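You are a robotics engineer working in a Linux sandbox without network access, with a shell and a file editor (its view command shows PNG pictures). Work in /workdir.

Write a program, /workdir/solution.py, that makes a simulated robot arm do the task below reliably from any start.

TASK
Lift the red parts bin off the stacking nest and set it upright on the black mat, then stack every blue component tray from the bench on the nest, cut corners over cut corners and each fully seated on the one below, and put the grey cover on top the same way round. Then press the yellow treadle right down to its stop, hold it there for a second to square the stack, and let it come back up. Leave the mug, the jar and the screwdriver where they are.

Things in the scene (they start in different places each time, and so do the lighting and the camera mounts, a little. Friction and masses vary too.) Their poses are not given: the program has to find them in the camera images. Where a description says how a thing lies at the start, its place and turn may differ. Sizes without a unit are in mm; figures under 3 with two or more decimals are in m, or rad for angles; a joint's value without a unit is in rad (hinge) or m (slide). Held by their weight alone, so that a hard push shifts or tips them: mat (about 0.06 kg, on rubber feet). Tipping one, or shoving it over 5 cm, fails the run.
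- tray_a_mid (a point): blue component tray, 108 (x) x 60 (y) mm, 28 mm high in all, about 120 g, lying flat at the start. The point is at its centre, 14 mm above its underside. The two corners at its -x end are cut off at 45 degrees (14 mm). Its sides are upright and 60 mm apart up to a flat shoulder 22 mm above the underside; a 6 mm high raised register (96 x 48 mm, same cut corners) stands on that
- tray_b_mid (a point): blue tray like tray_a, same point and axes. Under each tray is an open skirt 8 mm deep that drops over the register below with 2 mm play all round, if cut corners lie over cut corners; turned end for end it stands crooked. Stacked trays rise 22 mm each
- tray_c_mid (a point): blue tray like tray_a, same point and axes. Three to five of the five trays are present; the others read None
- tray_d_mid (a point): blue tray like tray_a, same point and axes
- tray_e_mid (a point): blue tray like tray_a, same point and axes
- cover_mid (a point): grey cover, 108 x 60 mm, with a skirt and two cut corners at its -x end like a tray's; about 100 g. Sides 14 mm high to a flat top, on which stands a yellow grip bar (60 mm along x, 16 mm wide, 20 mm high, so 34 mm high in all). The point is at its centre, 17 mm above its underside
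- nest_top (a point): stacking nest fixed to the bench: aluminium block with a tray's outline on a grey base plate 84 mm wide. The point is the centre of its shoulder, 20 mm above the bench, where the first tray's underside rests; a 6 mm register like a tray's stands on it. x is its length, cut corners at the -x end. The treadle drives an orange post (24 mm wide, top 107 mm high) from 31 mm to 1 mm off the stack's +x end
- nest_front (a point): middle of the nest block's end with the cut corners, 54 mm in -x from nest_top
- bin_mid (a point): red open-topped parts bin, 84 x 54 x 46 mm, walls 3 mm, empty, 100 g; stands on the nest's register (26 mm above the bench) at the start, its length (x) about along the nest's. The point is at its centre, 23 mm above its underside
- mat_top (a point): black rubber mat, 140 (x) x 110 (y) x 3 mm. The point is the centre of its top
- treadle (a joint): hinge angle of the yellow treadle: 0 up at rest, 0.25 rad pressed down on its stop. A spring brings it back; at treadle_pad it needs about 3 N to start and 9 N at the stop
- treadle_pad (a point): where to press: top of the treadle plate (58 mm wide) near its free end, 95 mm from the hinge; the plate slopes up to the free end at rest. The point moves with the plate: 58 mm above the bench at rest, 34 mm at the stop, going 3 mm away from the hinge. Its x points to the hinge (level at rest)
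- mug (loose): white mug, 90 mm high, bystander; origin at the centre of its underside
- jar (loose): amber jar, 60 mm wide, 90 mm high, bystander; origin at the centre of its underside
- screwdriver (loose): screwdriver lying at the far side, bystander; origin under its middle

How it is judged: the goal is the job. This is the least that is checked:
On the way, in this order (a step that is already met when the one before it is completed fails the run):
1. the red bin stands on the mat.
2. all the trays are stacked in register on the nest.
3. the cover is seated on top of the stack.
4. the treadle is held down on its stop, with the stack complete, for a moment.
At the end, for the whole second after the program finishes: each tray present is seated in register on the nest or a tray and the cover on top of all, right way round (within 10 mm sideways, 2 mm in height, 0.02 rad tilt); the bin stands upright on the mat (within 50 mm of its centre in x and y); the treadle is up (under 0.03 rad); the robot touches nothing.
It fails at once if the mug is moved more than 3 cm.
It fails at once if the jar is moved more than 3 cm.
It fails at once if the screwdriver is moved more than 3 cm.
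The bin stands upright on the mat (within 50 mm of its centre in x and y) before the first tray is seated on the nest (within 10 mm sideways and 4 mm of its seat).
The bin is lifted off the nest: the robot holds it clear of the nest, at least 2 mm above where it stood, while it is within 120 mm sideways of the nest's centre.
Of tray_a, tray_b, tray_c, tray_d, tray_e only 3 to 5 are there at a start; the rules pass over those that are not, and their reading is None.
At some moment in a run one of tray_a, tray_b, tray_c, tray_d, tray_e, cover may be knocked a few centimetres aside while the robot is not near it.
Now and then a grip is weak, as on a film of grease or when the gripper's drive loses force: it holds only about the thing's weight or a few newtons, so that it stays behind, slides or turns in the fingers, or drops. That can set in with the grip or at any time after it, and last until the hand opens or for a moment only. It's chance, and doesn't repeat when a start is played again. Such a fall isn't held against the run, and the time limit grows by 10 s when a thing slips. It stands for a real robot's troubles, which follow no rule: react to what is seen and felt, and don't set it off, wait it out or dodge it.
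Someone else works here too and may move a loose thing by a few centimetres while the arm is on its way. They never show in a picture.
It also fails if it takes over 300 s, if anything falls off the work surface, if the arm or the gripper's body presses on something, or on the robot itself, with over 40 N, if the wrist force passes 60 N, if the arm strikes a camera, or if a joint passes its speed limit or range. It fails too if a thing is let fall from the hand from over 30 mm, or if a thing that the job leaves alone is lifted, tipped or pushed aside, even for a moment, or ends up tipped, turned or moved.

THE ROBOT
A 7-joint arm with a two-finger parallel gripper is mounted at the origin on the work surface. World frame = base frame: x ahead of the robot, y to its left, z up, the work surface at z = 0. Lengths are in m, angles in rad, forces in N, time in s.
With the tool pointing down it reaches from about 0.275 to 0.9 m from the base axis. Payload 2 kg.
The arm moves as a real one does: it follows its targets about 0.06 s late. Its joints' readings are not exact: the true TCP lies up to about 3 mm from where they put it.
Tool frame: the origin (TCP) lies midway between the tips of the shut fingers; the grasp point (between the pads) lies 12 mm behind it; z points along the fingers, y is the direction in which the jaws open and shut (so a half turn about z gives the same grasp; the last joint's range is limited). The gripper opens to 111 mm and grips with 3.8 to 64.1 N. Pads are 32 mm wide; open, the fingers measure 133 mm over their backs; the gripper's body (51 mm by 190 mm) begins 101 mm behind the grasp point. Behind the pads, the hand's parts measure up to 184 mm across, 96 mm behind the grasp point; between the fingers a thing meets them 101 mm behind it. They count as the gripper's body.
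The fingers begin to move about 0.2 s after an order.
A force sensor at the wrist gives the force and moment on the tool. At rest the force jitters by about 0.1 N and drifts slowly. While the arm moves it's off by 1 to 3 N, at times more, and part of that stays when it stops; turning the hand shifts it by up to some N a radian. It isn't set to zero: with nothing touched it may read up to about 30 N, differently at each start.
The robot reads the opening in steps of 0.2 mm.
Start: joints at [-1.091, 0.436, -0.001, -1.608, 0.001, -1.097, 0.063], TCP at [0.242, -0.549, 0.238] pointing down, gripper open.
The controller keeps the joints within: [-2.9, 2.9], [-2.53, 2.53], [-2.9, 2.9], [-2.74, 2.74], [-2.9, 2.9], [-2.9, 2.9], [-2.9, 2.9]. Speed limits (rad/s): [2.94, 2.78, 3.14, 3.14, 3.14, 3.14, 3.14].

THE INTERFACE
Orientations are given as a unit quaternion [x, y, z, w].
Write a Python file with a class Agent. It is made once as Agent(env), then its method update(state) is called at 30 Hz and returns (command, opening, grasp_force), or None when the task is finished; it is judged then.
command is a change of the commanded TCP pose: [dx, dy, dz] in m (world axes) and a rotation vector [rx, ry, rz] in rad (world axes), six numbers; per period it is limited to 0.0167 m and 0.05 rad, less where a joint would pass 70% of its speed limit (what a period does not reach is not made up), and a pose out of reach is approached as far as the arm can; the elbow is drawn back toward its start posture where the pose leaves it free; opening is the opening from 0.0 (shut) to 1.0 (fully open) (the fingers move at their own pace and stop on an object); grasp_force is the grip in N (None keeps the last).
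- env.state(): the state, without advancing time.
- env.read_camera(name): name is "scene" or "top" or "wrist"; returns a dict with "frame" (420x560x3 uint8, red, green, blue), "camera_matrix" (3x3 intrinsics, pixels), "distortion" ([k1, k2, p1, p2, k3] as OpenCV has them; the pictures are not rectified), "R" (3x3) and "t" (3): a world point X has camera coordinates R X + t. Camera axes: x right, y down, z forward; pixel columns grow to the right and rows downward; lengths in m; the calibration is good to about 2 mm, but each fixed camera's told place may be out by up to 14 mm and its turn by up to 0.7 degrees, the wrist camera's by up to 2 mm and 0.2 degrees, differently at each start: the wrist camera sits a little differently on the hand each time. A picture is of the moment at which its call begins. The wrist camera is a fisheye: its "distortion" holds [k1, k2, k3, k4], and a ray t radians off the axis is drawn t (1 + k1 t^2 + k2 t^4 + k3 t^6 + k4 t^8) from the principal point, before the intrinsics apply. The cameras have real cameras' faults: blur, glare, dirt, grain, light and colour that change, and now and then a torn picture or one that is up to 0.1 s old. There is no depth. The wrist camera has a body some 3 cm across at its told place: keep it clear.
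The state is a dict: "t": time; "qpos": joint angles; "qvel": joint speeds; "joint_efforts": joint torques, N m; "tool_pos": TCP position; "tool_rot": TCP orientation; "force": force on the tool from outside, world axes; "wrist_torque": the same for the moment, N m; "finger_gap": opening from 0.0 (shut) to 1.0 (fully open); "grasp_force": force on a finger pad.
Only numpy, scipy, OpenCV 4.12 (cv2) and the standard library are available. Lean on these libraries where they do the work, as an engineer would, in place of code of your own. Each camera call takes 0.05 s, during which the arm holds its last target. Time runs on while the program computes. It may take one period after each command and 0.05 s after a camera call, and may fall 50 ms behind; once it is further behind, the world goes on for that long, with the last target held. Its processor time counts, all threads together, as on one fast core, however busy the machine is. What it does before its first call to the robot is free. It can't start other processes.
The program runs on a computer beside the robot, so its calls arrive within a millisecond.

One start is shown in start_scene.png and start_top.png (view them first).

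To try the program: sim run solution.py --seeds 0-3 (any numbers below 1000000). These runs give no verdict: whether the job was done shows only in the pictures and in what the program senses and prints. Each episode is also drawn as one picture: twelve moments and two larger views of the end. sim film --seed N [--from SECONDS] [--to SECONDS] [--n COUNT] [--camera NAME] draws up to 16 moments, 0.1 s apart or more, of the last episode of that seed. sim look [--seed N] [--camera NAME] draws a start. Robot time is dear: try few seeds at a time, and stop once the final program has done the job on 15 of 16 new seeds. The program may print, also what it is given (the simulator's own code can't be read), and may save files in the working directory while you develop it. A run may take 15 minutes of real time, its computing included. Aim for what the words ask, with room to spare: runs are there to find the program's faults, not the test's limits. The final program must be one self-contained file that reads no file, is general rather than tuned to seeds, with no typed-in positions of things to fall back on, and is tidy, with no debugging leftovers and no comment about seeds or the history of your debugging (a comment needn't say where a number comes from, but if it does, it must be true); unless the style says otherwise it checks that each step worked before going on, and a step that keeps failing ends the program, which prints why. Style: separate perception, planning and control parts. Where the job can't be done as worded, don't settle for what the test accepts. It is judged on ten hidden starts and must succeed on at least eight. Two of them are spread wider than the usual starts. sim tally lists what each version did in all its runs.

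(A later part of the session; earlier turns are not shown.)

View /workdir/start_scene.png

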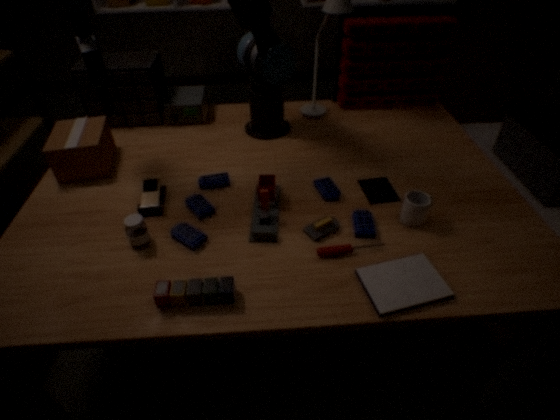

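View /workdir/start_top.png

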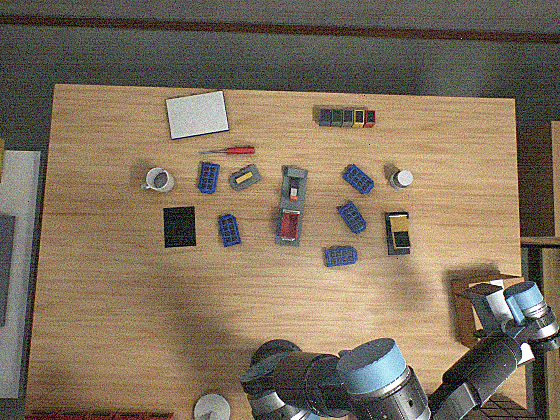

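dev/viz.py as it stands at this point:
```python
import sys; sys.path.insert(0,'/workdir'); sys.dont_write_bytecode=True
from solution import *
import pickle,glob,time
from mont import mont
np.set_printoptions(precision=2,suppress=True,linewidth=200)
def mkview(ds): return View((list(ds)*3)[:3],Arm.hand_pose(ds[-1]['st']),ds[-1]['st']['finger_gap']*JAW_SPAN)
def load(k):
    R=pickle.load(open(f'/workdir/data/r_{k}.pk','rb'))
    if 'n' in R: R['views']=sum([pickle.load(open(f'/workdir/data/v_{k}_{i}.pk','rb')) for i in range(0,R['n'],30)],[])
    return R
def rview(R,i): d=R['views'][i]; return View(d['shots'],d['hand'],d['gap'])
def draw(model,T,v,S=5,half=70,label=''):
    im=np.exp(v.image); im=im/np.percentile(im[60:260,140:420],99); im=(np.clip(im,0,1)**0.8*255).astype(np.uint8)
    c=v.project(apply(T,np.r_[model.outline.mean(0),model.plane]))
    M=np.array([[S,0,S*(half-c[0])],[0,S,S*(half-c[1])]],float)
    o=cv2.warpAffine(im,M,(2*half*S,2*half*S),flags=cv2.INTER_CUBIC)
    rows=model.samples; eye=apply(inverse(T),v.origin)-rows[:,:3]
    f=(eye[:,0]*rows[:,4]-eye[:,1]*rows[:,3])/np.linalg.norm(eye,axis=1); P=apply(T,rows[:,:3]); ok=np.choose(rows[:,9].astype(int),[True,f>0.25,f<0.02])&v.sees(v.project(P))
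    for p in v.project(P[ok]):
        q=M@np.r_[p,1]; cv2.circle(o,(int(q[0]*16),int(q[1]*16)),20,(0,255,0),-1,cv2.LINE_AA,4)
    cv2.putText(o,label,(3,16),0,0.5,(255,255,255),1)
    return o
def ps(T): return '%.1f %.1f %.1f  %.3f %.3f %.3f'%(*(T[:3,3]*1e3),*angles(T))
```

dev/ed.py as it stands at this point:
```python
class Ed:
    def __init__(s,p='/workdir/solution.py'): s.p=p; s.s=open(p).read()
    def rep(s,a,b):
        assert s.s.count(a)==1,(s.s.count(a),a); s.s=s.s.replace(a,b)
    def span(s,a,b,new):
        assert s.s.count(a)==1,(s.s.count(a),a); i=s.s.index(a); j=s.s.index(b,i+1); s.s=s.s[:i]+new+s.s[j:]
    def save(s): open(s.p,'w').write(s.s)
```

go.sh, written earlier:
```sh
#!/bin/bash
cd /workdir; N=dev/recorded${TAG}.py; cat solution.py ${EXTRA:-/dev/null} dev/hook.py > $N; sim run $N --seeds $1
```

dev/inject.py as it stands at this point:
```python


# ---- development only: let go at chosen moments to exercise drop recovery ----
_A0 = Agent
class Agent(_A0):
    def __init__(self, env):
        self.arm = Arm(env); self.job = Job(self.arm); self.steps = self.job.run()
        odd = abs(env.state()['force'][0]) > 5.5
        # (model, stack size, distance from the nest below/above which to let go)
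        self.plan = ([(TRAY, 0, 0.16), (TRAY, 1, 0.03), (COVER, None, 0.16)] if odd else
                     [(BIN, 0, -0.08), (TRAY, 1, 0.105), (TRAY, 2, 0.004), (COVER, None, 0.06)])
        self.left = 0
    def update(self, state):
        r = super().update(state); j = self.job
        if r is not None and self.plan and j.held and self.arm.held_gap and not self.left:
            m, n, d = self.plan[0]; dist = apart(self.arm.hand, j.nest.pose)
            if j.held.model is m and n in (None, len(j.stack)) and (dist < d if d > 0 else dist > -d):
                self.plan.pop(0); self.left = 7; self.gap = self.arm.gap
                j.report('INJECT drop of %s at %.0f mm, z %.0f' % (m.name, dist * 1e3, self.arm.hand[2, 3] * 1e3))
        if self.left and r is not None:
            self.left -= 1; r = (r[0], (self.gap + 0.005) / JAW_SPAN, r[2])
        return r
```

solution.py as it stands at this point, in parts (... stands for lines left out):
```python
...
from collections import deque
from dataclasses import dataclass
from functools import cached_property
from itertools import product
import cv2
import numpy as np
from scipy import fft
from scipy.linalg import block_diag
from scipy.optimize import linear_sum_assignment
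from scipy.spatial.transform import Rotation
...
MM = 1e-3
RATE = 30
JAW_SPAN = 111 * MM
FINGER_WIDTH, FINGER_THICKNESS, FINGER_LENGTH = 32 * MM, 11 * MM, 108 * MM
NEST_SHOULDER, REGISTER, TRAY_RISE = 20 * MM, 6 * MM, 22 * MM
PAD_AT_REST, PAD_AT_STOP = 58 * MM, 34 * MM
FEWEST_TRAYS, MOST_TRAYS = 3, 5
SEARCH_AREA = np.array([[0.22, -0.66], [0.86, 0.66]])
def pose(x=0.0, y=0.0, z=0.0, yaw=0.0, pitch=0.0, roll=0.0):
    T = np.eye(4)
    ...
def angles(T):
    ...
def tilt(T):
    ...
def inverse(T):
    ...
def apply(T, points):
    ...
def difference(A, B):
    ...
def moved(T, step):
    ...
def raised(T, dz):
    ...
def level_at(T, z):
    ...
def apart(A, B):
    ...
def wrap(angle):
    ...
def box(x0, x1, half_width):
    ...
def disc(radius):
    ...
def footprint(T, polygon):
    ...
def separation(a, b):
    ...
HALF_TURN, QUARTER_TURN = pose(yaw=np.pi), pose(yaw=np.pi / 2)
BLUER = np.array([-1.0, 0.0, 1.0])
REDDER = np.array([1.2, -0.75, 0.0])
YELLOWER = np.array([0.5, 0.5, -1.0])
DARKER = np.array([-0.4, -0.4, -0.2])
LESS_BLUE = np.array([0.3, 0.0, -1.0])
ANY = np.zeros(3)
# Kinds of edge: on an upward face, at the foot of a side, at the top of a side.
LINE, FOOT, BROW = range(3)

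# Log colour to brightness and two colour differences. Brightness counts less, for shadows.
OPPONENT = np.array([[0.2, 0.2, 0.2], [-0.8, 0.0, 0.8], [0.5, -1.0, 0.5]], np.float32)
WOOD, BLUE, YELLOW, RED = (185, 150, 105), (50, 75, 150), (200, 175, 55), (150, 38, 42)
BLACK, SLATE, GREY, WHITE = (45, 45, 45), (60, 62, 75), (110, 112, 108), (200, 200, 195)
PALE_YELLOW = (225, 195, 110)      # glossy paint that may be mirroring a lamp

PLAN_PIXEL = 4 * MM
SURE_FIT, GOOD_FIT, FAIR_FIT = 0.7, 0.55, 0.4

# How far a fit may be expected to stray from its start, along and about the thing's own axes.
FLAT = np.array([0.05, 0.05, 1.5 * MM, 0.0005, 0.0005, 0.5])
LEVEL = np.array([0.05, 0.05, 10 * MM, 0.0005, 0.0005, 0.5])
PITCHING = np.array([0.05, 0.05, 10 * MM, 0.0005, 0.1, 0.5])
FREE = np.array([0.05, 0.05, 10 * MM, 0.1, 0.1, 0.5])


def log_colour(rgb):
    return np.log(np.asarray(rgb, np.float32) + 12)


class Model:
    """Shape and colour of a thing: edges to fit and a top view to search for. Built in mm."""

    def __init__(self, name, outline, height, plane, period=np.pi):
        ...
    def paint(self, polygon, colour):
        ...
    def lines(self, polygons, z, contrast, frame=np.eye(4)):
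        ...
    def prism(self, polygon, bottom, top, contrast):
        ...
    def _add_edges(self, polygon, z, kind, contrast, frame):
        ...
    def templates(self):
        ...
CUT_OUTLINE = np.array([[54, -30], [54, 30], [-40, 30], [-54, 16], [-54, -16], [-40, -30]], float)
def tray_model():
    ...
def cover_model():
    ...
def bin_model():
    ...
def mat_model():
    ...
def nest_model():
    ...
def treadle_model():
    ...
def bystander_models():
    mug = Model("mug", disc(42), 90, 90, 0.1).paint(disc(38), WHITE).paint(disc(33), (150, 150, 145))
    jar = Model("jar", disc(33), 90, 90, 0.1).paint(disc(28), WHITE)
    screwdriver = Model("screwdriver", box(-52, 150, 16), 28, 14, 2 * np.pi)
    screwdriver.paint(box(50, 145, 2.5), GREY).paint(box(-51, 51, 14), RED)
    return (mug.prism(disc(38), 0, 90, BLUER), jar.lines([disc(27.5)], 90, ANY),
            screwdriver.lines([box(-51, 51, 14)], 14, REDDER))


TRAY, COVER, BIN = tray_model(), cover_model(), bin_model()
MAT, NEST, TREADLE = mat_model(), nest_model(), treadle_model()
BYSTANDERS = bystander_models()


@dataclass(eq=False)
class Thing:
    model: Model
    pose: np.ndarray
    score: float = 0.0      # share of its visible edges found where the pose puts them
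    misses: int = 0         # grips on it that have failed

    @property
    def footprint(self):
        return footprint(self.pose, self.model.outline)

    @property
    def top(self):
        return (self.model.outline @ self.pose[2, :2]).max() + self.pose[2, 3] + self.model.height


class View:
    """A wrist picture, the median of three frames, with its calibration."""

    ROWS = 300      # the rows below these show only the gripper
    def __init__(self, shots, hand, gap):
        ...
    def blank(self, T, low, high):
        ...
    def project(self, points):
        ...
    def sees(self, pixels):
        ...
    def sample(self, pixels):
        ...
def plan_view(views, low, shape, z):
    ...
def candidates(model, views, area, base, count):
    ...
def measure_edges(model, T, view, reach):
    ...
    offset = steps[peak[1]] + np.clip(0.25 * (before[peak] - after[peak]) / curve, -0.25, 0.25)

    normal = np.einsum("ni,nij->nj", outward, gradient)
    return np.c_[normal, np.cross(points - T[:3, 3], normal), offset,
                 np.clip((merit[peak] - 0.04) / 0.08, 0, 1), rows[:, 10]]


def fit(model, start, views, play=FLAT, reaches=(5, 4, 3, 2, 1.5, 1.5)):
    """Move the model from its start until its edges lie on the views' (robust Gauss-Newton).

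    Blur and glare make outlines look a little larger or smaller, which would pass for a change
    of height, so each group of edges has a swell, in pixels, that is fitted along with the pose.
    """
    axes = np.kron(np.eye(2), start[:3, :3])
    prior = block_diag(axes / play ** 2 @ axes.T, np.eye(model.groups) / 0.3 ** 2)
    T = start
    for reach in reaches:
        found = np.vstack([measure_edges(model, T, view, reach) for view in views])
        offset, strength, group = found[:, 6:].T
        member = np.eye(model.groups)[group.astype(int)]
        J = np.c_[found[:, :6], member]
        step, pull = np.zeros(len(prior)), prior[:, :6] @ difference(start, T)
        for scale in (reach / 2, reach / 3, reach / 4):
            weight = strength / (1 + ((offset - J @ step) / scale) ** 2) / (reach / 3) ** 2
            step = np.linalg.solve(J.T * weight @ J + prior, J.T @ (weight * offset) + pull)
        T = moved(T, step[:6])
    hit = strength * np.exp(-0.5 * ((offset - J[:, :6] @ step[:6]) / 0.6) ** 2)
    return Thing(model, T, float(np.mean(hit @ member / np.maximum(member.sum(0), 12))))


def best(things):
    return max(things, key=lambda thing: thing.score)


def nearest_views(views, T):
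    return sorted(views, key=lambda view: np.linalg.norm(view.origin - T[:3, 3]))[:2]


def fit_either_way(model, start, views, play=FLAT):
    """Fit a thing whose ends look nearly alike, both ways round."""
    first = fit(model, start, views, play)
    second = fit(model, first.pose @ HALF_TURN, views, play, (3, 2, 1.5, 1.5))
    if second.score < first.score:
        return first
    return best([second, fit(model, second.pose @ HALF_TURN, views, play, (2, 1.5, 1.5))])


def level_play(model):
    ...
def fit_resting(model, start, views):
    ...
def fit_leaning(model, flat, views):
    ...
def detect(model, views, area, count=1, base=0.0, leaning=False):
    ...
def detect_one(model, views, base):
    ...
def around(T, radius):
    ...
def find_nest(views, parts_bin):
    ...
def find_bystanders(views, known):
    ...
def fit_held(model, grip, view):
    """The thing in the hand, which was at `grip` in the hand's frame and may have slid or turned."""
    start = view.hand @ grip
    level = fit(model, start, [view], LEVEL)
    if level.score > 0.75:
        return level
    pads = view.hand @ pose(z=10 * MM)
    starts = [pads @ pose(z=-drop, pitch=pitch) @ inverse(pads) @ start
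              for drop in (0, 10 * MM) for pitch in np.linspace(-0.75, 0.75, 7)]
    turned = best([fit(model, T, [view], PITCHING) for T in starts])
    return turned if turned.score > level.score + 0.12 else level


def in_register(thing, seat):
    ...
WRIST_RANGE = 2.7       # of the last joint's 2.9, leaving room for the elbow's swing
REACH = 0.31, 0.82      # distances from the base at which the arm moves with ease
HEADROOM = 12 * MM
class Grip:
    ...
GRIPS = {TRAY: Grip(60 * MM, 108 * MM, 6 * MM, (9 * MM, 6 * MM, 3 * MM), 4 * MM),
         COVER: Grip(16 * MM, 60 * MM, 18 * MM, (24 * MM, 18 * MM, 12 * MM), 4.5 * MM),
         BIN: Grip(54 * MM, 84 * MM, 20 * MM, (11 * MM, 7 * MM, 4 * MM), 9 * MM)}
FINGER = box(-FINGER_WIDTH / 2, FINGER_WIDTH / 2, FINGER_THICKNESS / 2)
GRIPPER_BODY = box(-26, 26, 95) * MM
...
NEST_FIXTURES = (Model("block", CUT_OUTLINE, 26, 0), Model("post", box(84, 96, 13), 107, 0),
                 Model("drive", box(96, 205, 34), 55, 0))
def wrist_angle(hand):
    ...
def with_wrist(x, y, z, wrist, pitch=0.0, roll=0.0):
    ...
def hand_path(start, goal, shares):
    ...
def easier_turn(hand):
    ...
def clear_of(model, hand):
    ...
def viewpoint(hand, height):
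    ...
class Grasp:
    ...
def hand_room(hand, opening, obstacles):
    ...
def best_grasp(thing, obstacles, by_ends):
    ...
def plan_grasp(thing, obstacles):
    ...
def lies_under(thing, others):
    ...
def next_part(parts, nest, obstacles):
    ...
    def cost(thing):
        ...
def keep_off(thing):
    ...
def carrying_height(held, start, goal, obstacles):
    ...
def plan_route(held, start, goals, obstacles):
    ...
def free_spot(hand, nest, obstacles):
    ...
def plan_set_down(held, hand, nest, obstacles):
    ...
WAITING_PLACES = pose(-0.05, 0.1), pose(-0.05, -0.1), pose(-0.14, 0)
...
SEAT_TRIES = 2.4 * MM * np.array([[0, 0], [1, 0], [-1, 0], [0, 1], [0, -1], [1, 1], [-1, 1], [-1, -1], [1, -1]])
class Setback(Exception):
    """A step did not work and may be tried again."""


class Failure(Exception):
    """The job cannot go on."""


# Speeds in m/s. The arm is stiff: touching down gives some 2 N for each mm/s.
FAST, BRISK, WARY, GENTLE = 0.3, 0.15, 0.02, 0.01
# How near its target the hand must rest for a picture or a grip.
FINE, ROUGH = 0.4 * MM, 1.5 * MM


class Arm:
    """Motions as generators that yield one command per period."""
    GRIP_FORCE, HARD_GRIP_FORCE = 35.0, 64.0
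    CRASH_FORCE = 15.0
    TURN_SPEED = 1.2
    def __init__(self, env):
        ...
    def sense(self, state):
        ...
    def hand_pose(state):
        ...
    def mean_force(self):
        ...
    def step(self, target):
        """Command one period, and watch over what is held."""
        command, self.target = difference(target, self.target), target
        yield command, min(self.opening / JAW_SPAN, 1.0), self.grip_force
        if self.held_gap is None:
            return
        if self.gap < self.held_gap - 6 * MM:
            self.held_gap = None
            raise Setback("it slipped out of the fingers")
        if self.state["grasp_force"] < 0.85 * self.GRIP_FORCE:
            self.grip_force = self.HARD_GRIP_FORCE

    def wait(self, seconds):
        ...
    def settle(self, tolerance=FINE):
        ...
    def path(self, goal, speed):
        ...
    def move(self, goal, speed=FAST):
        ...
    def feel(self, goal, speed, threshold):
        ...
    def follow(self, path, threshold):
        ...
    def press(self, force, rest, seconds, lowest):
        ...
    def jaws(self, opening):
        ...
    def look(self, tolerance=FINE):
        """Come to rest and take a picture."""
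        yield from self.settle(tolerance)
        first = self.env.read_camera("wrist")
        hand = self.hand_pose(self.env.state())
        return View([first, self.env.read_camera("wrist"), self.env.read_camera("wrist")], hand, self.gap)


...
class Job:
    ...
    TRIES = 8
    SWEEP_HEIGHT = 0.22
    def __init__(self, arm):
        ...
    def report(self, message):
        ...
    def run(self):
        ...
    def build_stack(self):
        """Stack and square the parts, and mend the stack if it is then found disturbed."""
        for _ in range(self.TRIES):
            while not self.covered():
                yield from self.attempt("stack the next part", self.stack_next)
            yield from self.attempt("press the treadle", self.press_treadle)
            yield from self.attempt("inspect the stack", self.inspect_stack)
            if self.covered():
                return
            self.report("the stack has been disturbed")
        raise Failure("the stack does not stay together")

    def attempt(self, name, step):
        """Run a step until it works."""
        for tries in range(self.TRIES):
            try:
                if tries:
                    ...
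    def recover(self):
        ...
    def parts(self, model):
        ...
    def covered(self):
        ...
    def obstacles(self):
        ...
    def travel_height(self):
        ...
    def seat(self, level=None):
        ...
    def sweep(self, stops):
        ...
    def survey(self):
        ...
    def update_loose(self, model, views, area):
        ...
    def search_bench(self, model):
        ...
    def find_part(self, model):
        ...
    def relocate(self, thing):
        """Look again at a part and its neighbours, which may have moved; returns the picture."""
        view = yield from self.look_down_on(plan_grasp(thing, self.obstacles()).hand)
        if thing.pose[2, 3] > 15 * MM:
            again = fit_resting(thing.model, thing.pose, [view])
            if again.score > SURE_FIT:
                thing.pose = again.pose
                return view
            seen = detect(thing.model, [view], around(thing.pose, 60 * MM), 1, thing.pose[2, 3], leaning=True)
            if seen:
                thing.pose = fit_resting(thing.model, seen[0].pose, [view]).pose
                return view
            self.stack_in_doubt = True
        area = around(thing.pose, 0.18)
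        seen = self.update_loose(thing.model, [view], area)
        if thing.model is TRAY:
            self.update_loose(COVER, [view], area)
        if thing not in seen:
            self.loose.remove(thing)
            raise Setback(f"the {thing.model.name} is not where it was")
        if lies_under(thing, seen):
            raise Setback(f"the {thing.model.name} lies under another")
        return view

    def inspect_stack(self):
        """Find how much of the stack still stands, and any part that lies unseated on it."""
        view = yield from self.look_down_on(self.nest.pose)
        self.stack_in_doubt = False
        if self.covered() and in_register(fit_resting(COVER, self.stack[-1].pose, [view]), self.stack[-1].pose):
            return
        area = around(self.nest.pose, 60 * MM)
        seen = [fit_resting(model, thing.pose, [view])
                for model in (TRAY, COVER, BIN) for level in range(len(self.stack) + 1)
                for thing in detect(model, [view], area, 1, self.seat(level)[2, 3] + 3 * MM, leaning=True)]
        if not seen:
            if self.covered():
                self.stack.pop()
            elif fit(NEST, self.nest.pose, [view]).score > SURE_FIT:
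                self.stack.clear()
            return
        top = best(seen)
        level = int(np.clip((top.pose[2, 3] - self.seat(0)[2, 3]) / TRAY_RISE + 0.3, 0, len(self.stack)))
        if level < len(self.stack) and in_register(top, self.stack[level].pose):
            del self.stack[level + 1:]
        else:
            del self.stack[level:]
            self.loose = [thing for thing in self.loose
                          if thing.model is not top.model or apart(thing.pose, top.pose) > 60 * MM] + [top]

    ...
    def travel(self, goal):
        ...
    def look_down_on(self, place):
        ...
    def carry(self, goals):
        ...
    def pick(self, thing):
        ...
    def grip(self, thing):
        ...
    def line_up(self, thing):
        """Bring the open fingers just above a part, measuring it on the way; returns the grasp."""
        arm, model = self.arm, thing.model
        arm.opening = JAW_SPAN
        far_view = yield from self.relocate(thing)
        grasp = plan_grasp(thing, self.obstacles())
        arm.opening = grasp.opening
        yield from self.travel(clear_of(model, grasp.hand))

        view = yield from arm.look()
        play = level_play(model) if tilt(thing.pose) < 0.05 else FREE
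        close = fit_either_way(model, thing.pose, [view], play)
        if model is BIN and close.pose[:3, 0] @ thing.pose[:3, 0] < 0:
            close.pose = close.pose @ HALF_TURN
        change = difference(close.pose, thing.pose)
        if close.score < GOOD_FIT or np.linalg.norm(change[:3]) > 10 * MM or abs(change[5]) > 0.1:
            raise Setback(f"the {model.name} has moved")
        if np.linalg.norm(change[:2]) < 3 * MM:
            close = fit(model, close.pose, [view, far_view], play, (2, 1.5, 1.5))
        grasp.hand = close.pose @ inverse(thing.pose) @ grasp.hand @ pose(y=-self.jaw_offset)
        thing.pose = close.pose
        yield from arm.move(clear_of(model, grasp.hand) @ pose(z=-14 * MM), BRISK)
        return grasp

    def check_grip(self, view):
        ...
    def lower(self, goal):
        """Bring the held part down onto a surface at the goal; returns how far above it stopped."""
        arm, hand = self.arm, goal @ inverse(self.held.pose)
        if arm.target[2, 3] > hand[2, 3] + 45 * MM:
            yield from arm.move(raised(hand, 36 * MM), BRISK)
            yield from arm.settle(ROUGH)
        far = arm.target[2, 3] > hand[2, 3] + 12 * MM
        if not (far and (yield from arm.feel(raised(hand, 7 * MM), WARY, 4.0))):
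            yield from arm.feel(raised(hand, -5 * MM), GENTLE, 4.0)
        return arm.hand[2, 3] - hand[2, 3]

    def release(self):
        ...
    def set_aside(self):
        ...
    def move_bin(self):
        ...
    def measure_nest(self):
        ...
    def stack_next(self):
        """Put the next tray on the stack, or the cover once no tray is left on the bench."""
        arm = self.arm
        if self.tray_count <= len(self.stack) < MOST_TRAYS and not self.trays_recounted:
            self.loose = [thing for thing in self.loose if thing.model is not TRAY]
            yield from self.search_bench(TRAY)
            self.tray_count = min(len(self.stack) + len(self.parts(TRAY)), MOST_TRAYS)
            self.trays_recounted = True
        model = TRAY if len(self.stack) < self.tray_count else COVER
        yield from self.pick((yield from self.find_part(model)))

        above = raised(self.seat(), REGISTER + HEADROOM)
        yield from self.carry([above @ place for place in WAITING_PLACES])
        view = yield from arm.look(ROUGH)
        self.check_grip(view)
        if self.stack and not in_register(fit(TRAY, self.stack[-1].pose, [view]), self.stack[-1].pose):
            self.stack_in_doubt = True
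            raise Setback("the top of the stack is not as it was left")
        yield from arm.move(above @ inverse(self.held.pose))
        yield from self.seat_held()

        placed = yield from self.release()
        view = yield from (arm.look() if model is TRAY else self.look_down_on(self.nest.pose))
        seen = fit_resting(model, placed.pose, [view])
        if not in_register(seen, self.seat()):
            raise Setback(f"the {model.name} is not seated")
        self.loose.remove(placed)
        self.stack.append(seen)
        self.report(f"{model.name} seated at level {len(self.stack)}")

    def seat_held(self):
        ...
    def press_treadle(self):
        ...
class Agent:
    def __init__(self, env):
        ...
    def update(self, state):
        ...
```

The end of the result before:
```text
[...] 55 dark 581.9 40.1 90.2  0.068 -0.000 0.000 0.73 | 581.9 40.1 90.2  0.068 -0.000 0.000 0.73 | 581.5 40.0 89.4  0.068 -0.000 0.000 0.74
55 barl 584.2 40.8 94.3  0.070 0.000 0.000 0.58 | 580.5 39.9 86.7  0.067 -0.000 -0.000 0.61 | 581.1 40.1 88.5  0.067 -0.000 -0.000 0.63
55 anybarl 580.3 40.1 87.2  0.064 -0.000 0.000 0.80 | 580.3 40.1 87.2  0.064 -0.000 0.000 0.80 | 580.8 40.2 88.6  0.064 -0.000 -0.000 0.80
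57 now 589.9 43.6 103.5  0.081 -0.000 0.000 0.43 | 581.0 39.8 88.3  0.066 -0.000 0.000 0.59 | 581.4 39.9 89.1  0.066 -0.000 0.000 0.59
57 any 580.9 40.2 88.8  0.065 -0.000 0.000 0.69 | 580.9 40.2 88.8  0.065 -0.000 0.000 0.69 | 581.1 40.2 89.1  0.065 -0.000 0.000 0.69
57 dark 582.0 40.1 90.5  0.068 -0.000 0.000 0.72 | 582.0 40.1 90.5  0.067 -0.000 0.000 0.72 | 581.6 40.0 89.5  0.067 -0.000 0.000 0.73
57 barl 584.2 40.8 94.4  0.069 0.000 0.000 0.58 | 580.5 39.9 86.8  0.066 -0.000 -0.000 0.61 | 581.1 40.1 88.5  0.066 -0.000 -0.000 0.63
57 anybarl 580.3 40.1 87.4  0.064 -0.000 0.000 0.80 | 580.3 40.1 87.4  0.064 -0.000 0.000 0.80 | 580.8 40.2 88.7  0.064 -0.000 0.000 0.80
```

```bash
cd /workdir/dev && cat > t15.py <<'E'
from viz import *
def cm(ocs):
    bar = box(-30, 30, 8)
    m = Model("cover", CUT_OUTLINE, 34, 22)
    for oc in ocs: m.prism(CUT_OUTLINE, 0, 14, oc)
    return m.prism(bar, 14, 34, YELLOWER)
M={'now':COVER,'any':cm([ANY]),'dark':cm([BLUER+0.5*DARKER]),'dark.3':cm([BLUER+0.3*DARKER]),'both':cm([BLUER,ANY])}
rng=np.random.default_rng(0)
for k in (45093,28939,24374,23192,125488,54887):
    R=load(k); seen=set()
    for i,n,T,s in R['fits']:
        if n!='cover' or i<5: continue
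        for j in ((i,i+1) if T[2,3]<.02 else (i,)):
            if j in seen or j>=len(R['views']): continue
            seen.add(j); v=rview(R,j)
            if apart(v.hand,T)>.2: continue
            starts=[T@pose(*rng.normal(0,.003,2),rng.normal(0,.002),rng.normal(0,.04)) for _ in range(8)]
            out=''
            for n,m in M.items():
                fs=[fit(m,S,[v],LEVEL) for S in starts]; e=np.array([np.linalg.norm(difference(f.pose,T)[:3])*1e3 for f in fs])
                out+=' | %s s%.2f e%.1f bad%d'%(n,np.median([f.score for f in fs]),np.median(e),(e>5).sum())
            print(k,j,'z%3.0f hz%3.0f'%(T[2,3]*1e3,v.hand[2,3]*1e3),out)
E
python3 t15.py
```

```text
45093 45 z  1 hz133  | now s0.80 e1.2 bad0 | any s0.62 e14.8 bad8 | dark s0.64 e14.5 bad8 | dark.3 s0.81 e2.5 bad0 | both s0.83 e1.8 bad0
45093 46 z  1 hz 55  | now s0.80 e1.0 bad0 | any s0.79 e1.2 bad0 | dark s0.85 e1.5 bad0 | dark.3 s0.83 e1.3 bad0 | both s0.83 e1.0 bad0
45093 49 z 88 hz133  | now s0.65 e0.0 bad0 | any s0.75 e0.3 bad0 | dark s0.68 e0.4 bad0 | dark.3 s0.67 e0.4 bad0 | both s0.75 e0.3 bad0
45093 50 z 89 hz147  | now s0.67 e0.1 bad0 | any s0.81 e0.3 bad0 | dark s0.68 e0.5 bad0 | dark.3 s0.69 e0.4 bad0 | both s0.73 e1.0 bad0
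45093 52 z 90 hz148  | now s0.71 e0.1 bad0 | any s0.83 e0.8 bad0 | dark s0.73 e0.5 bad0 | dark.3 s0.73 e0.2 bad0 | both s0.74 e1.6 bad0
45093 54 z 89 hz149  | now s0.70 e0.1 bad0 | any s0.82 e1.1 bad0 | dark s0.71 e0.6 bad0 | dark.3 s0.72 e0.3 bad0 | both s0.73 e1.6 bad0
45093 56 z 90 hz148  | now s0.71 e0.0 bad0 | any s0.83 e1.1 bad0 | dark s0.73 e0.4 bad0 | dark.3 s0.74 e0.3 bad0 | both s0.74 e1.7 bad0
45093 58 z 89 hz149  | now s0.70 e0.1 bad0 | any s0.85 e0.6 bad0 | dark s0.72 e0.7 bad0 | dark.3 s0.73 e0.2 bad0 | both s0.73 e1.7 bad0
45093 60 z 89 hz148  | now s0.72 e0.1 bad0 | any s0.84 e0.9 bad0 | dark s0.74 e0.6 bad0 | dark.3 s0.74 e0.2 bad0 | both s0.74 e1.6 bad0
45093 62 z 89 hz148  | now s0.71 e0.1 bad0 | any s0.84 e0.9 bad0 | dark s0.72 e0.8 bad0 | dark.3 s0.73 e0.2 bad0 | both s0.74 e1.4 bad0
28939 20 z  2 hz134  | now s0.93 e3.1 bad0 | any s0.54 e4.0 bad0 | dark s0.95 e2.8 bad0 | dark.3 s0.95 e2.9 bad0 | both s0.87 e2.2 bad0
28939 21 z  2 hz 49  | now s0.96 e1.3 bad0 | any s0.92 e2.0 bad0 | dark s0.95 e1.0 bad0 | dark.3 s0.96 e1.2 bad0 | both s0.94 e1.6 bad0
28939 33 z  2 hz134  | now s0.92 e2.0 bad0 | any s0.90 e0.9 bad1 | dark s0.90 e4.8 bad0 | dark.3 s0.91 e3.4 bad0 | both s0.92 e1.3 bad0
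28939 34 z  2 hz 56  | now s0.94 e1.3 bad0 | any s0.92 e1.8 bad0 | dark s0.94 e1.5 bad0 | dark.3 s0.94 e1.4 bad0 | both s0.94 e1.3 bad0
28939 35 z  0 hz133  | now s0.79 e0.1 bad0 | any s0.86 e1.3 bad0 | dark s0.73 e2.9 bad0 | dark.3 s0.74 e0.4 bad0 | both s0.86 e0.7 bad0
28939 36 z  0 hz 54  | now s0.93 e4.1 bad0 | any s0.86 e2.8 bad0 | dark s0.96 e4.4 bad0 | dark.3 s0.95 e4.3 bad0 | both s0.91 e3.1 bad0
28939 39 z 89 hz147  | now s0.77 e0.1 bad0 | any s0.77 e1.6 bad0 | dark s0.78 e0.2 bad0 | dark.3 s0.79 e0.4 bad0 | both s0.77 e0.9 bad0
28939 42 z 90 hz149  | now s0.72 e0.1 bad0 | any s0.71 e2.2 bad0 | dark s0.72 e0.7 bad0 | dark.3 s0.74 e0.5 bad0 | both s0.71 e1.3 bad0
24374 12 z -1 hz 48  | now s0.91 e2.0 bad0 | any s0.87 e1.8 bad0 | dark s0.92 e2.9 bad0 | dark.3 s0.92 e2.5 bad0 | both s0.91 e2.1 bad0
24374 14 z -0 hz131  | now s0.55 e0.2 bad0 | any s0.56 e0.2 bad3 | dark s0.55 e0.1 bad1 | dark.3 s0.55 e0.1 bad0 | both s0.67 e0.5 bad2
24374 15 z -0 hz 47  | now s0.56 e14.0 bad8 | any s0.53 e14.8 bad7 | dark s0.56 e14.5 bad8 | dark.3 s0.56 e14.3 bad8 | both s0.67 e15.2 bad8
24374 25 z -1 hz 48  | now s0.98 e3.8 bad0 | any s0.96 e4.4 bad0 | dark s0.98 e3.6 bad0 | dark.3 s0.98 e3.7 bad0 | both s0.96 e4.9 bad0
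24374 39 z  0 hz161  | now s0.85 e0.3 bad0 | any s0.83 e6.8 bad8 | dark s0.87 e1.1 bad0 | dark.3 s0.87 e1.0 bad0 | both s0.88 e3.2 bad0
24374 40 z  0 hz 54  | now s0.90 e2.3 bad0 | any s0.87 e2.6 bad0 | dark s0.93 e2.3 bad0 | dark.3 s0.92 e2.3 bad0 | both s0.90 e2.0 bad0
24374 43 z129 hz189  | now s0.71 e0.0 bad0 | any s0.79 e1.6 bad0 | dark s0.74 e1.3 bad0 | dark.3 s0.74 e1.1 bad0 | both s0.77 e0.8 bad0
24374 46 z129 hz189  | now s0.69 e0.0 bad0 | any s0.79 e0.9 bad0 | dark s0.72 e1.1 bad0 | dark.3 s0.71 e0.9 bad0 | both s0.77 e0.5 bad0
23192 16 z  2 hz130  | now s0.91 e3.3 bad0 | any s0.95 e0.5 bad0 | dark s0.93 e4.7 bad0 | dark.3 s0.92 e4.0 bad0 | both s0.94 e0.9 bad0
23192 17 z  2 hz 49  | now s0.96 e3.6 bad0 | any s0.94 e0.9 bad0 | dark s0.94 e1.2 bad0 | dark.3 s0.95 e1.7 bad0 | both s0.93 e1.9 bad0
23192 27 z -1 hz 49  | now s0.72 e29.4 bad8 | any s0.70 e20.2 bad8 | dark s0.77 e7.1 bad8 | dark.3 s0.73 e26.8 bad8 | both s0.76 e17.7 bad6
23192 34 z  0 hz139  | now s0.85 e0.3 bad0 | any s0.87 e0.5 bad0 | dark s0.80 e1.3 bad0 | dark.3 s0.82 e0.5 bad0 | both s0.88 e0.2 bad0
23192 35 z  0 hz 54  | now s0.81 e3.4 bad0 | any s0.71 e1.9 bad0 | dark s0.86 e4.4 bad0 | dark.3 s0.84 e4.0 bad0 | both s0.81 e1.9 bad0
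23192 38 z109 hz168  | now s0.71 e0.1 bad0 | any s0.77 e0.7 bad0 | dark s0.71 e0.2 bad0 | dark.3 s0.71 e0.1 bad0 | both s0.76 e0.5 bad0
23192 41 z108 hz168  | now s0.69 e0.0 bad0 | any s0.78 e1.0 bad0 | dark s0.68 e0.2 bad0 | dark.3 s0.69 e0.1 bad0 | both s0.76 e0.9 bad0
125488 37 z  1 hz133  | now s0.92 e4.4 bad0 | any s0.98 e1.0 bad0 | dark s0.94 e5.4 bad8 | dark.3 s0.94 e4.9 bad1 | both s0.95 e2.2 bad0
125488 38 z  1 hz 49  | now s0.93 e2.1 bad2 | any s0.93 e3.8 bad2 | dark s0.92 e2.7 bad0 | dark.3 s0.93 e2.4 bad0 | both s0.87 e12.4 bad4
125488 50 z  1 hz141  | now s0.87 e2.0 bad0 | any s0.84 e0.3 bad0 | dark s0.88 e3.2 bad0 | dark.3 s0.88 e2.6 bad0 | both s0.90 e1.3 bad0
125488 51 z  1 hz 55  | now s0.95 e3.3 bad0 | any s0.92 e1.6 bad1 | dark s0.95 e4.8 bad0 | dark.3 s0.95 e4.2 bad0 | both s0.93 e1.9 bad0
125488 54 z110 hz168  | now s0.72 e0.0 bad0 | any s0.82 e0.7 bad0 | dark s0.71 e0.3 bad0 | dark.3 s0.72 e0.2 bad0 | both s0.79 e0.6 bad0
125488 57 z109 hz168  | now s0.69 e0.0 bad0 | any s0.81 e1.6 bad0 | dark s0.69 e0.5 bad1 | dark.3 s0.69 e0.2 bad0 | both s0.78 e1.2 bad0
54887 35 z  1 hz136  | now s0.87 e1.6 bad0 | any s0.86 e1.4 bad0 | dark s0.83 e2.4 bad0 | dark.3 s0.85 e2.1 bad0 | both s0.88 e1.7 bad0
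54887 36 z  1 hz 55  | now s0.93 e2.3 bad0 | any s0.94 e1.1 bad0 | dark s0.88 e2.9 bad0 | dark.3 s0.90 e2.6 bad0 | both s0.94 e1.3 bad0
54887 39 z 90 hz148  | now s0.77 e0.2 bad0 | any s0.68 e3.2 bad0 | dark s0.78 e0.8 bad0 | dark.3 s0.77 e0.5 bad0 | both s0.65 e2.6 bad0
54887 42 z 91 hz149  | now s0.82 e0.1 bad0 | any s0.68 e4.9 bad2 | dark s0.83 e0.3 bad0 | dark.3 s0.82 e0.3 bad0 | both s0.65 e4.0 bad0
```

```bash
cd /workdir/dev && cat > /tmp/e.py <<'E'
import sys; sys.path.insert(0,'/workdir/dev')
from ed import Ed
e=Ed()
e.rep('''def fit_either_way(model, start, views, play=FLAT):
    """Fit a thing whose ends look nearly alike, both ways round."""
    first = fit(model, start, views, play)
''','''def refit(model, start, views, play=FLAT):
    """Fit from a start that may be right already, where a wide search can stray to other edges."""
    return best([fit(model, start, views, play), fit(model, start, views, play, SHORT_REACHES)])


def fit_either_way(model, start, views, play=FLAT):
    """Fit a thing whose ends look nearly alike, both ways round."""
    first = refit(model, start, views, play)
''')
e.rep("views, play, (2, 1.5, 1.5))])","views, play, SHORT_REACHES)])")
e.rep("[view, far_view], play, (2, 1.5, 1.5))","[view, far_view], play, SHORT_REACHES)")
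e.rep("play=FLAT, reaches=(5, 4, 3, 2, 1.5, 1.5)):","play=FLAT, reaches=LONG_REACHES):")
e.rep('''FREE = np.array([0.05, 0.05, 10 * MM, 0.1, 0.1, 0.5])
''','''FREE = np.array([0.05, 0.05, 10 * MM, 0.1, 0.1, 0.5])
# How many pixels to either side of an edge each round of a fit searches.
LONG_REACHES, SHORT_REACHES = (5, 4, 3, 2, 1.5, 1.5), (2, 1.5, 1.5)
''')
e.rep("    level = fit(model, start, [view], LEVEL)\n","    level = refit(model, start, [view], LEVEL)\n")
e.rep('''        if close.score < GOOD_FIT or np.linalg.norm(change[:3]) > 10 * MM or abs(change[5]) > 0.1:
''','''        least = GOOD_FIT if thing.on_bench else FAIR_FIT
        if close.score < least or np.linalg.norm(change[:3]) > 10 * MM or abs(change[5]) > 0.1:
''')
e.rep("        if thing.pose[2, 3] > 15 * MM:\n","        if not thing.on_bench:\n")
e.rep('''    @property
    def top(self):
        return (self.model.outline @ self.pose[2, :2]).max() + self.pose[2, 3] + self.model.height
''','''    @property
    def top(self):
        return (self.model.outline @ self.pose[2, :2]).max() + self.pose[2, 3] + self.model.height

    @property
    def on_bench(self):
        return self.pose[2, 3] < 15 * MM
''')
e.rep('''# Speeds in m/s. The arm is stiff: touching down gives some 2 N for each mm/s.
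FAST, BRISK, WARY, GENTLE = 0.3, 0.15, 0.02, 0.01''','''# Speeds in m/s. The arm is stiff: touching down gives 2 to 4 N for each mm/s.
FAST, BRISK, WARY, GENTLE = 0.3, 0.15, 0.015, 0.007''')
e.rep('''        if self.state["grasp_force"] < 0.85 * self.GRIP_FORCE:
            self.grip_force = self.HARD_GRIP_FORCE
''','''        # Make up for a sagging grip only while it sags: a hard grip makes for hard landings.
        if self.state["grasp_force"] < 0.85 * self.GRIP_FORCE:
            self.grip_force = self.HARD_GRIP_FORCE
        elif self.state["grasp_force"] > 0.85 * self.HARD_GRIP_FORCE:
            self.grip_force = self.GRIP_FORCE
''')
e.rep('''        far = arm.target[2, 3] > hand[2, 3] + 12 * MM
        if not (far and (yield from arm.feel(raised(hand, 7 * MM), WARY, 4.0))):''','''        far = arm.target[2, 3] > hand[2, 3] + 20 * MM
        if not (far and (yield from arm.feel(raised(hand, 14 * MM), WARY, 4.0))):''')
e.save()
E
python3 /tmp/e.py; cd ..; awk 'length>100{print FILENAME": "FNR": "length}' solution.py | wc -l;  awk 'length>100{print FNR": "$0}' solution.py; python3 -m pyflakes solution.py 2>&1 | head
```

```text
33
264:     mug = Model("mug", disc(42), 90, 90, 0.1).paint(disc(38), WHITE).paint(disc(33), (150, 150, 145))
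402:     gradient = np.stack([view.project(points + 1e-5 * axis) - pixels for axis in np.eye(3)], 2) / 1e-5
514:     """The one thing of a model on the bench, or None. Glare that hides it in a view spares others."""
549:     """The thing in the hand, which was at `grip` in the hand's frame and may have slid or turned."""
564:     return (thing.score > FAIR_FIT and apart(thing.pose, seat) < 5 * MM and abs(offset[2, 3]) < 4 * MM
628:     wrist = wrist_angle(hand) + wrap(wrist_angle(pose(*place, 0, angles(hand)[0])) - wrist_angle(hand))
654:     near = [other for other in obstacles if other is not thing and apart(other.pose, thing.pose) < 0.3]
655:     centre, across = (thing.pose @ QUARTER_TURN, grip.length) if by_ends else (thing.pose, grip.width)
661:         lowest = hand[2, 3] - np.abs(hand[2, :2]) @ [FINGER_WIDTH / 2, opening / 2 + FINGER_THICKNESS]
685:     return any(other.top > thing.top + 6 * MM and separation(other.footprint, thing.footprint) < -2 * MM
710:     fingers = box(-FINGER_WIDTH / 2, FINGER_WIDTH / 2, np.abs(held.footprint[:, 1]).max() + FINGER_THICKNESS)
719:     return max(top - min(lowest, 0), max(other.top for other in obstacles) - FINGER_LENGTH) + HEADROOM
731:         crowded = any(separation(footprint(goal, held.footprint), other.footprint) < 0 for other in obstacles)
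735:             routes.append((sum(apart(a, b) + 0.12 for a, b in legs) + 4 * height + 0.2 * crowded, height, way))
761: SEAT_TRIES = 2.4 * MM * np.array([[0, 0], [1, 0], [-1, 0], [0, 1], [0, -1], [1, 1], [-1, 1], [-1, -1], [1, -1]])
872:                 yield from self.step(min(passed, key=lambda T: np.linalg.norm(T[:3, 3] - self.hand[:3, 3])))
899:         return View([first, self.env.read_camera("wrist"), self.env.read_camera("wrist")], hand, self.gap)
962:         """After a setback: put down what is held, free the hand and look at the stack if need be."""
988:         return [self.nest, self.mat, self.treadle] + fixtures + self.bystanders + self.loose + self.stack
1001:         below = [raised(self.nest.pose, NEST_SHOULDER - TRAY_RISE)] + [thing.pose for thing in self.stack[:level]]
1035:         """Find the loose parts of a kind in an area, moving each known one to its nearest sighting."""
1037:         seen = [thing for thing in seen if not self.stack or apart(thing.pose, self.nest.pose) > 25 * MM]
1065:             seen = detect(thing.model, [view], around(thing.pose, 60 * MM), 1, thing.pose[2, 3], leaning=True)
1085:         if self.covered() and in_register(fit_resting(COVER, self.stack[-1].pose, [view]), self.stack[-1].pose):
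1090:                 for thing in detect(model, [view], area, 1, self.seat(level)[2, 3] + 3 * MM, leaning=True)]
1098:         level = int(np.clip((top.pose[2, 3] - self.seat(0)[2, 3]) / TRAY_RISE + 0.3, 0, len(self.stack)))
1104:                           if thing.model is not top.model or apart(thing.pose, top.pose) > 60 * MM] + [top]
1126:         height, way = plan_route(self.held, arm.target, [T @ inverse(grip) for T in goals], self.obstacles())
1164:         self.held = Thing(model, pose(grip[0, 3], 0, grip[2, 3], np.round(angles(grip)[0] / np.pi * 2) * np.pi / 2))
1166:         yield from arm.move(arm.target @ pose(z=14 * MM if tilt(arm.target) < 0.05 else 34 * MM), BRISK)
1209:             self.held.pose = pose(before[0, 3], self.held.pose[1, 3], before[2, 3], angles(self.held.pose)[0])
1276:         nest = best([fit(NEST, self.nest.pose @ pose(x=dx * MM), views, LEVEL) for dx in range(-12, 13, 6)])
1296:         if self.stack and not in_register(fit(TRAY, self.stack[-1].pose, [view]), self.stack[-1].pose):
```

```bash
cd /workdir/dev && cat > /tmp/e.py <<'E'
import sys; sys.path.insert(0,'/workdir/dev')
from ed import Ed
e=Ed()
e.rep('''    mug = Model("mug", disc(42), 90, 90, 0.1).paint(disc(38), WHITE).paint(disc(33), (150, 150, 145))
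''','''    mug = Model("mug", disc(42), 90, 90, 0.1).paint(disc(38), WHITE).paint(disc(33), SHADED_WHITE)
''')
e.rep('''PALE_YELLOW = (225''','''SHADED_WHITE = (150, 150, 145)
PALE_YELLOW = (225''')
e.rep('''    gradient = np.stack([view.project(points + 1e-5 * axis) - pixels for axis in np.eye(3)], 2) / 1e-5
''','''    nudged = np.stack([view.project(points + 1e-5 * axis) for axis in np.eye(3)], 2)
    gradient = (nudged - pixels[..., None]) / 1e-5
''')
e.rep('"""The one thing of a model on the bench, or None. Glare that hides it in a view spares others."""','"""The one thing of a model, or None. Glare that hides it in one view may spare another."""')
e.rep('"""The thing in the hand, which was at `grip` in the hand\'s frame and may have slid or turned."""','"""The held thing, which was at `grip` in the hand\'s frame and may have slid or turned."""')
e.rep('''    return (thing.score > FAIR_FIT and apart(thing.pose, seat) < 5 * MM and abs(offset[2, 3]) < 4 * MM
            and abs(angles(offset)[0]) < 0.1 and tilt(offset) < 0.06)''','''    return (thing.score > FAIR_FIT and apart(thing.pose, seat) < 5 * MM
            and abs(offset[2, 3]) < 4 * MM and abs(angles(offset)[0]) < 0.1 and tilt(offset) < 0.06)''')
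e.rep('''    wrist = wrist_angle(hand) + wrap(wrist_angle(pose(*place, 0, angles(hand)[0])) - wrist_angle(hand))
''','''    wrist = wrist_angle(hand)
    wrist += wrap(wrist_angle(pose(*place, 0, angles(hand)[0])) - wrist)
''')
e.rep('''    near = [other for other in obstacles if other is not thing and apart(other.pose, thing.pose) < 0.3]
    centre, across = (thing.pose @ QUARTER_TURN, grip.length) if by_ends else (thing.pose, grip.width)
''','''    near = [other for other in obstacles
            if other is not thing and apart(other.pose, thing.pose) < 0.3]
    centre = thing.pose @ QUARTER_TURN if by_ends else thing.pose
    across = grip.length if by_ends else grip.width
''')
e.rep('''        lowest = hand[2, 3] - np.abs(hand[2, :2]) @ [FINGER_WIDTH / 2, opening / 2 + FINGER_THICKNESS]
''','''        corner = [FINGER_WIDTH / 2, opening / 2 + FINGER_THICKNESS]
        lowest = hand[2, 3] - np.abs(hand[2, :2]) @ corner
''')
e.rep('''    return any(other.top > thing.top + 6 * MM and separation(other.footprint, thing.footprint) < -2 * MM
               for other in others)''','''    return any(separation(other.footprint, thing.footprint) < -2 * MM
               for other in others if other.top > thing.top + 6 * MM)''')
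e.rep('''    fingers = box(-FINGER_WIDTH / 2, FINGER_WIDTH / 2, np.abs(held.footprint[:, 1]).max() + FINGER_THICKNESS)
''','''    backs = np.abs(held.footprint[:, 1]).max() + FINGER_THICKNESS
    fingers = box(-FINGER_WIDTH / 2, FINGER_WIDTH / 2, backs)
''')
e.rep('''    return max(top - min(lowest, 0), max(other.top for other in obstacles) - FINGER_LENGTH) + HEADROOM
''','''    tallest = max(other.top for other in obstacles)
    return max(top - min(lowest, 0), tallest - FINGER_LENGTH) + HEADROOM
''')
e.rep('''        crowded = any(separation(footprint(goal, held.footprint), other.footprint) < 0 for other in obstacles)
''','''        shape = footprint(goal, held.footprint)
        crowded = any(separation(shape, other.footprint) < 0 for other in obstacles)
''')
e.rep('''            routes.append((sum(apart(a, b) + 0.12 for a, b in legs) + 4 * height + 0.2 * crowded, height, way))
''','''            cost = sum(apart(a, b) + 0.12 for a, b in legs) + 4 * height + 0.2 * crowded
            routes.append((cost, height, way))
''')
e.rep('''[[0, 0], [1, 0], [-1, 0], [0, 1], [0, -1], [1, 1],''','''[[0, 0], [1, 0], [-1, 0], [0, 1], [0, -1],
                                  [1, 1],''')
e.rep('''                yield from self.step(min(passed, key=lambda T: np.linalg.norm(T[:3, 3] - self.hand[:3, 3])))
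''','''                stop = self.hand[:3, 3]
                yield from self.step(min(passed, key=lambda T: np.linalg.norm(T[:3, 3] - stop)))
''')
e.rep('''        first = self.env.read_camera("wrist")
        hand = self.hand_pose(self.env.state())
        return View([first, self.env.read_camera("wrist"), self.env.read_camera("wrist")], hand, self.gap)
''','''        shots = [self.env.read_camera("wrist")]
        hand = self.hand_pose(self.env.state())
        shots += [self.env.read_camera("wrist") for _ in range(2)]
        return View(shots, hand, self.gap)
''')
e.rep('"""After a setback: put down what is held, free the hand and look at the stack if need be."""','"""Put down what is held, free the hand and look at the stack if need be."""')
e.rep('''        return [self.nest, self.mat, self.treadle] + fixtures + self.bystanders + self.loose + self.stack
''','''        fixtures += [self.nest, self.mat, self.treadle]
        return fixtures + self.bystanders + self.loose + self.stack
''')
e.rep('''        below = [raised(self.nest.pose, NEST_SHOULDER - TRAY_RISE)] + [thing.pose for thing in self.stack[:level]]
''','''        below = [raised(self.nest.pose, NEST_SHOULDER - TRAY_RISE)]
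        below += [thing.pose for thing in self.stack[:level]]
''')
e.rep('"""Find the loose parts of a kind in an area, moving each known one to its nearest sighting."""','"""Find the loose parts of a kind in an area and match them to those already known."""')
e.rep('''        seen = [thing for thing in seen if not self.stack or apart(thing.pose, self.nest.pose) > 25 * MM]
''','''        if self.stack:
            seen = [thing for thing in seen if apart(thing.pose, self.nest.pose) > 25 * MM]
''')
e.rep('''            seen = detect(thing.model, [view], around(thing.pose, 60 * MM), 1, thing.pose[2, 3], leaning=True)
''','''            area = around(thing.pose, 60 * MM)
            seen = detect(thing.model, [view], area, 1, thing.pose[2, 3], leaning=True)
''')
e.rep('''        if self.covered() and in_register(fit_resting(COVER, self.stack[-1].pose, [view]), self.stack[-1].pose):
            return
        area = around(self.nest.pose, 60 * MM)
        seen = [fit_resting(model, thing.pose, [view])
                for model in (TRAY, COVER, BIN) for level in range(len(self.stack) + 1)
                for thing in detect(model, [view], area, 1, self.seat(level)[2, 3] + 3 * MM, leaning=True)]
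''','''        if self.covered():
            place = self.stack[-1].pose
            if in_register(fit_resting(COVER, place, [view]), place):
                return
        area = around(self.nest.pose, 60 * MM)
        seats = [self.seat(level)[2, 3] for level in range(len(self.stack) + 1)]
        seen = [fit_resting(model, thing.pose, [view])
                for model, z in product((TRAY, COVER, BIN), seats)
                for thing in detect(model, [view], area, 1, z + 3 * MM, leaning=True)]
''')
e.rep("(top.pose[2, 3] - self.seat(0)[2, 3]) / TRAY_RISE","(top.pose[2, 3] - seats[0]) / TRAY_RISE")
e.rep('''            self.loose = [thing for thing in self.loose
                          if thing.model is not top.model or apart(thing.pose, top.pose) > 60 * MM] + [top]
''','''            same = [old for old in self.parts(top.model) if apart(old.pose, top.pose) < 60 * MM]
            self.loose = [thing for thing in self.loose if thing not in same] + [top]
''')
e.rep('''        height, way = plan_route(self.held, arm.target, [T @ inverse(grip) for T in goals], self.obstacles())
''','''        hands = [goal @ inverse(grip) for goal in goals]
        height, way = plan_route(self.held, arm.target, hands, self.obstacles())
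''')
e.rep('''        self.held = Thing(model, pose(grip[0, 3], 0, grip[2, 3], np.round(angles(grip)[0] / np.pi * 2) * np.pi / 2))
''','''        squared = np.round(angles(grip)[0] / np.pi * 2) * np.pi / 2
        self.held = Thing(model, pose(grip[0, 3], 0, grip[2, 3], squared))
''')
e.rep('''        yield from arm.move(arm.target @ pose(z=14 * MM if tilt(arm.target) < 0.05 else 34 * MM), BRISK)
''','''        lift = 14 * MM if tilt(arm.target) < 0.05 else 34 * MM
        yield from arm.move(arm.target @ pose(z=lift), BRISK)
''')
e.rep('''            self.held.pose = pose(before[0, 3], self.held.pose[1, 3], before[2, 3], angles(self.held.pose)[0])
''','''            now = self.held.pose
            self.held.pose = pose(before[0, 3], now[1, 3], before[2, 3], angles(now)[0])
''')
e.rep('''        nest = best([fit(NEST, self.nest.pose @ pose(x=dx * MM), views, LEVEL) for dx in range(-12, 13, 6)])
''','''        starts = [self.nest.pose @ pose(x=dx * MM) for dx in range(-12, 13, 6)]
        nest = best([fit(NEST, start, views, LEVEL) for start in starts])
''')
e.rep('''        if self.stack and not in_register(fit(TRAY, self.stack[-1].pose, [view]), self.stack[-1].pose):
            self.stack_in_doubt = True
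            raise Setback("the top of the stack is not as it was left")
''','''        if self.stack:
            place = self.stack[-1].pose
            if not in_register(refit(TRAY, place, [view]), place):
                self.stack_in_doubt = True
                raise Setback("the top of the stack is not as it was left")
''')
e.save()
E
python3 /tmp/e.py; cd ..; awk 'length>100{print FNR": "$0}' solution.py; python3 - <<'E'
import ast,re,collections
s=open('/workdir/solution.py').read(); t=ast.parse(s)
names=set()
for n in ast.walk(t):
    if isinstance(n,(ast.FunctionDef,ast.ClassDef)): names.add(n.name)
    if isinstance(n,ast.Name) and isinstance(n.ctx,ast.Store): names.add(n.id)
    if isinstance(n,ast.alias): names.add(n.name)
    if isinstance(n,ast.Attribute) and isinstance(n.ctx,ast.Store): names.add(n.attr)
print([n for n in names if len(re.findall(r'\b'+n+r'\b',s))<2])
E
cat > dev/inject.py <<'E'


# ---- development only: let go at chosen moments to exercise drop recovery ----
_A0 = Agent
class Agent(_A0):
    def __init__(self, env):
        self.arm = Arm(env); self.job = Job(self.arm); self.steps = self.job.run()
        self.plan = [(COVER, None, 0.004)]
        self.left = 0
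    def update(self, state):
        r = super().update(state); j = self.job
        if r is not None and self.plan and j.held and self.arm.held_gap and not self.left:
            m, n, d = self.plan[0]; dist = apart(self.arm.hand, j.nest.pose)
            if j.held.model is m and n in (None, len(j.stack)) and (dist < d if d > 0 else dist > -d):
                self.plan.pop(0); self.left = 7; self.gap = self.arm.gap
                j.report('INJECT drop of %s at %.0f mm, z %.0f' % (m.name, dist * 1e3, self.arm.hand[2, 3] * 1e3))
        if self.left and r is not None:
            self.left -= 1; r = (r[0], (self.gap + 0.005) / JAW_SPAN, r[2])
        return r
E
(TAG=_i EXTRA=dev/inject.py dev/go.sh 100 > /tmp/i.log 2>&1 &) ; sleep 5; dev/go.sh 101-102 > /tmp/n.log 2>&1; while pgrep -f recorded_i >/dev/null; do sleep 5; done; cat /tmp/i.log /tmp/n.log
```

```text
['Agent', 'numpy', 'update']
seed 100: ran (219.64 s, 2.27 s of it while the program computed)
  peaks (forces smoothed over 0.04 s; joint_speed as a share of its limit): {'wrist_N': 20.86, 'joint_speed': 0.33}; upsets: ['cover knocked at 8.7 s']
  printed:
       7.0 s  found 3 trays
      27.1 s  the bin stands on the mat
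      71.4 s  could not stack the next part: the tray gave way in the fingers
      88.5 s  tray seated at level 1
      92.7 s  could not stack the next part: the tray is not where it was
     116.3 s  tray seated at level 2
     135.7 s  tray seated at level 3
     158.0 s  INJECT drop of cover at 3 mm, z 122
     158.5 s  could not stack the next part: it slipped out of the fingers
     165.7 s  could not stack the next part: the cover has moved
     176.3 s  could not stack the next part: the cover has slipped in the fingers
     202.1 s  cover seated at level 4
     215.9 s  treadle held on its stop with 19 N
     218.0 s  done
    record 125292
seed 100 drawn, picture: /workdir/pics/film_23_100.png
1 run
seed 101: ran (198.37 s, 1.49 s of it while the program computed)
  peaks (forces smoothed over 0.04 s; joint_speed as a share of its limit): {'wrist_N': 21.18, 'joint_speed': 0.35}; upsets: ['tray_b knocked at 32.5 s']
  printed:
       7.0 s  found 5 trays
      29.6 s  the bin stands on the mat
      55.9 s  tray seated at level 1
      76.7 s  tray seated at level 2
      95.9 s  tray seated at level 3
     118.9 s  tray seated at level 4
     159.9 s  tray seated at level 5
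     180.3 s  cover seated at level 6
     194.7 s  treadle held on its stop with 18 N
     196.8 s  done
    record 110412
seed 102: ran (91.09 s, 2.21 s of it while the program computed)
  peaks (forces smoothed over 0.04 s; joint_speed as a share of its limit): {'wrist_N': 13.02, 'joint_speed': 0.35}; upsets: ['mat was moved 26 mm at 6.3 s', 'tray_e knocked at 19.7 s']
  printed:
       7.0 s  found 3 trays
      20.5 s  could not move the bin to the mat: the bin has slipped in the fingers
      29.8 s  could not move the bin to the mat: the bin is not where it was
      40.1 s  could not move the bin to the mat: the bin is not where it was
      49.8 s  could not move the bin to the mat: the bin is not where it was
      59.6 s  could not move the bin to the mat: the bin is not where it was
      69.8 s  could not move the bin to the mat: the bin is not where it was
      79.6 s  could not move the bin to the mat: the bin is not where it was
      89.4 s  could not move the bin to the mat: the bin is not where it was
      89.4 s  giving up: could not move the bin to the mat in 8 tries
    record 108117
seed 101 drawn, picture: /workdir/pics/film_25_101.png
seed 102 drawn, picture: /workdir/pics/film_25_102.png
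2 run
```

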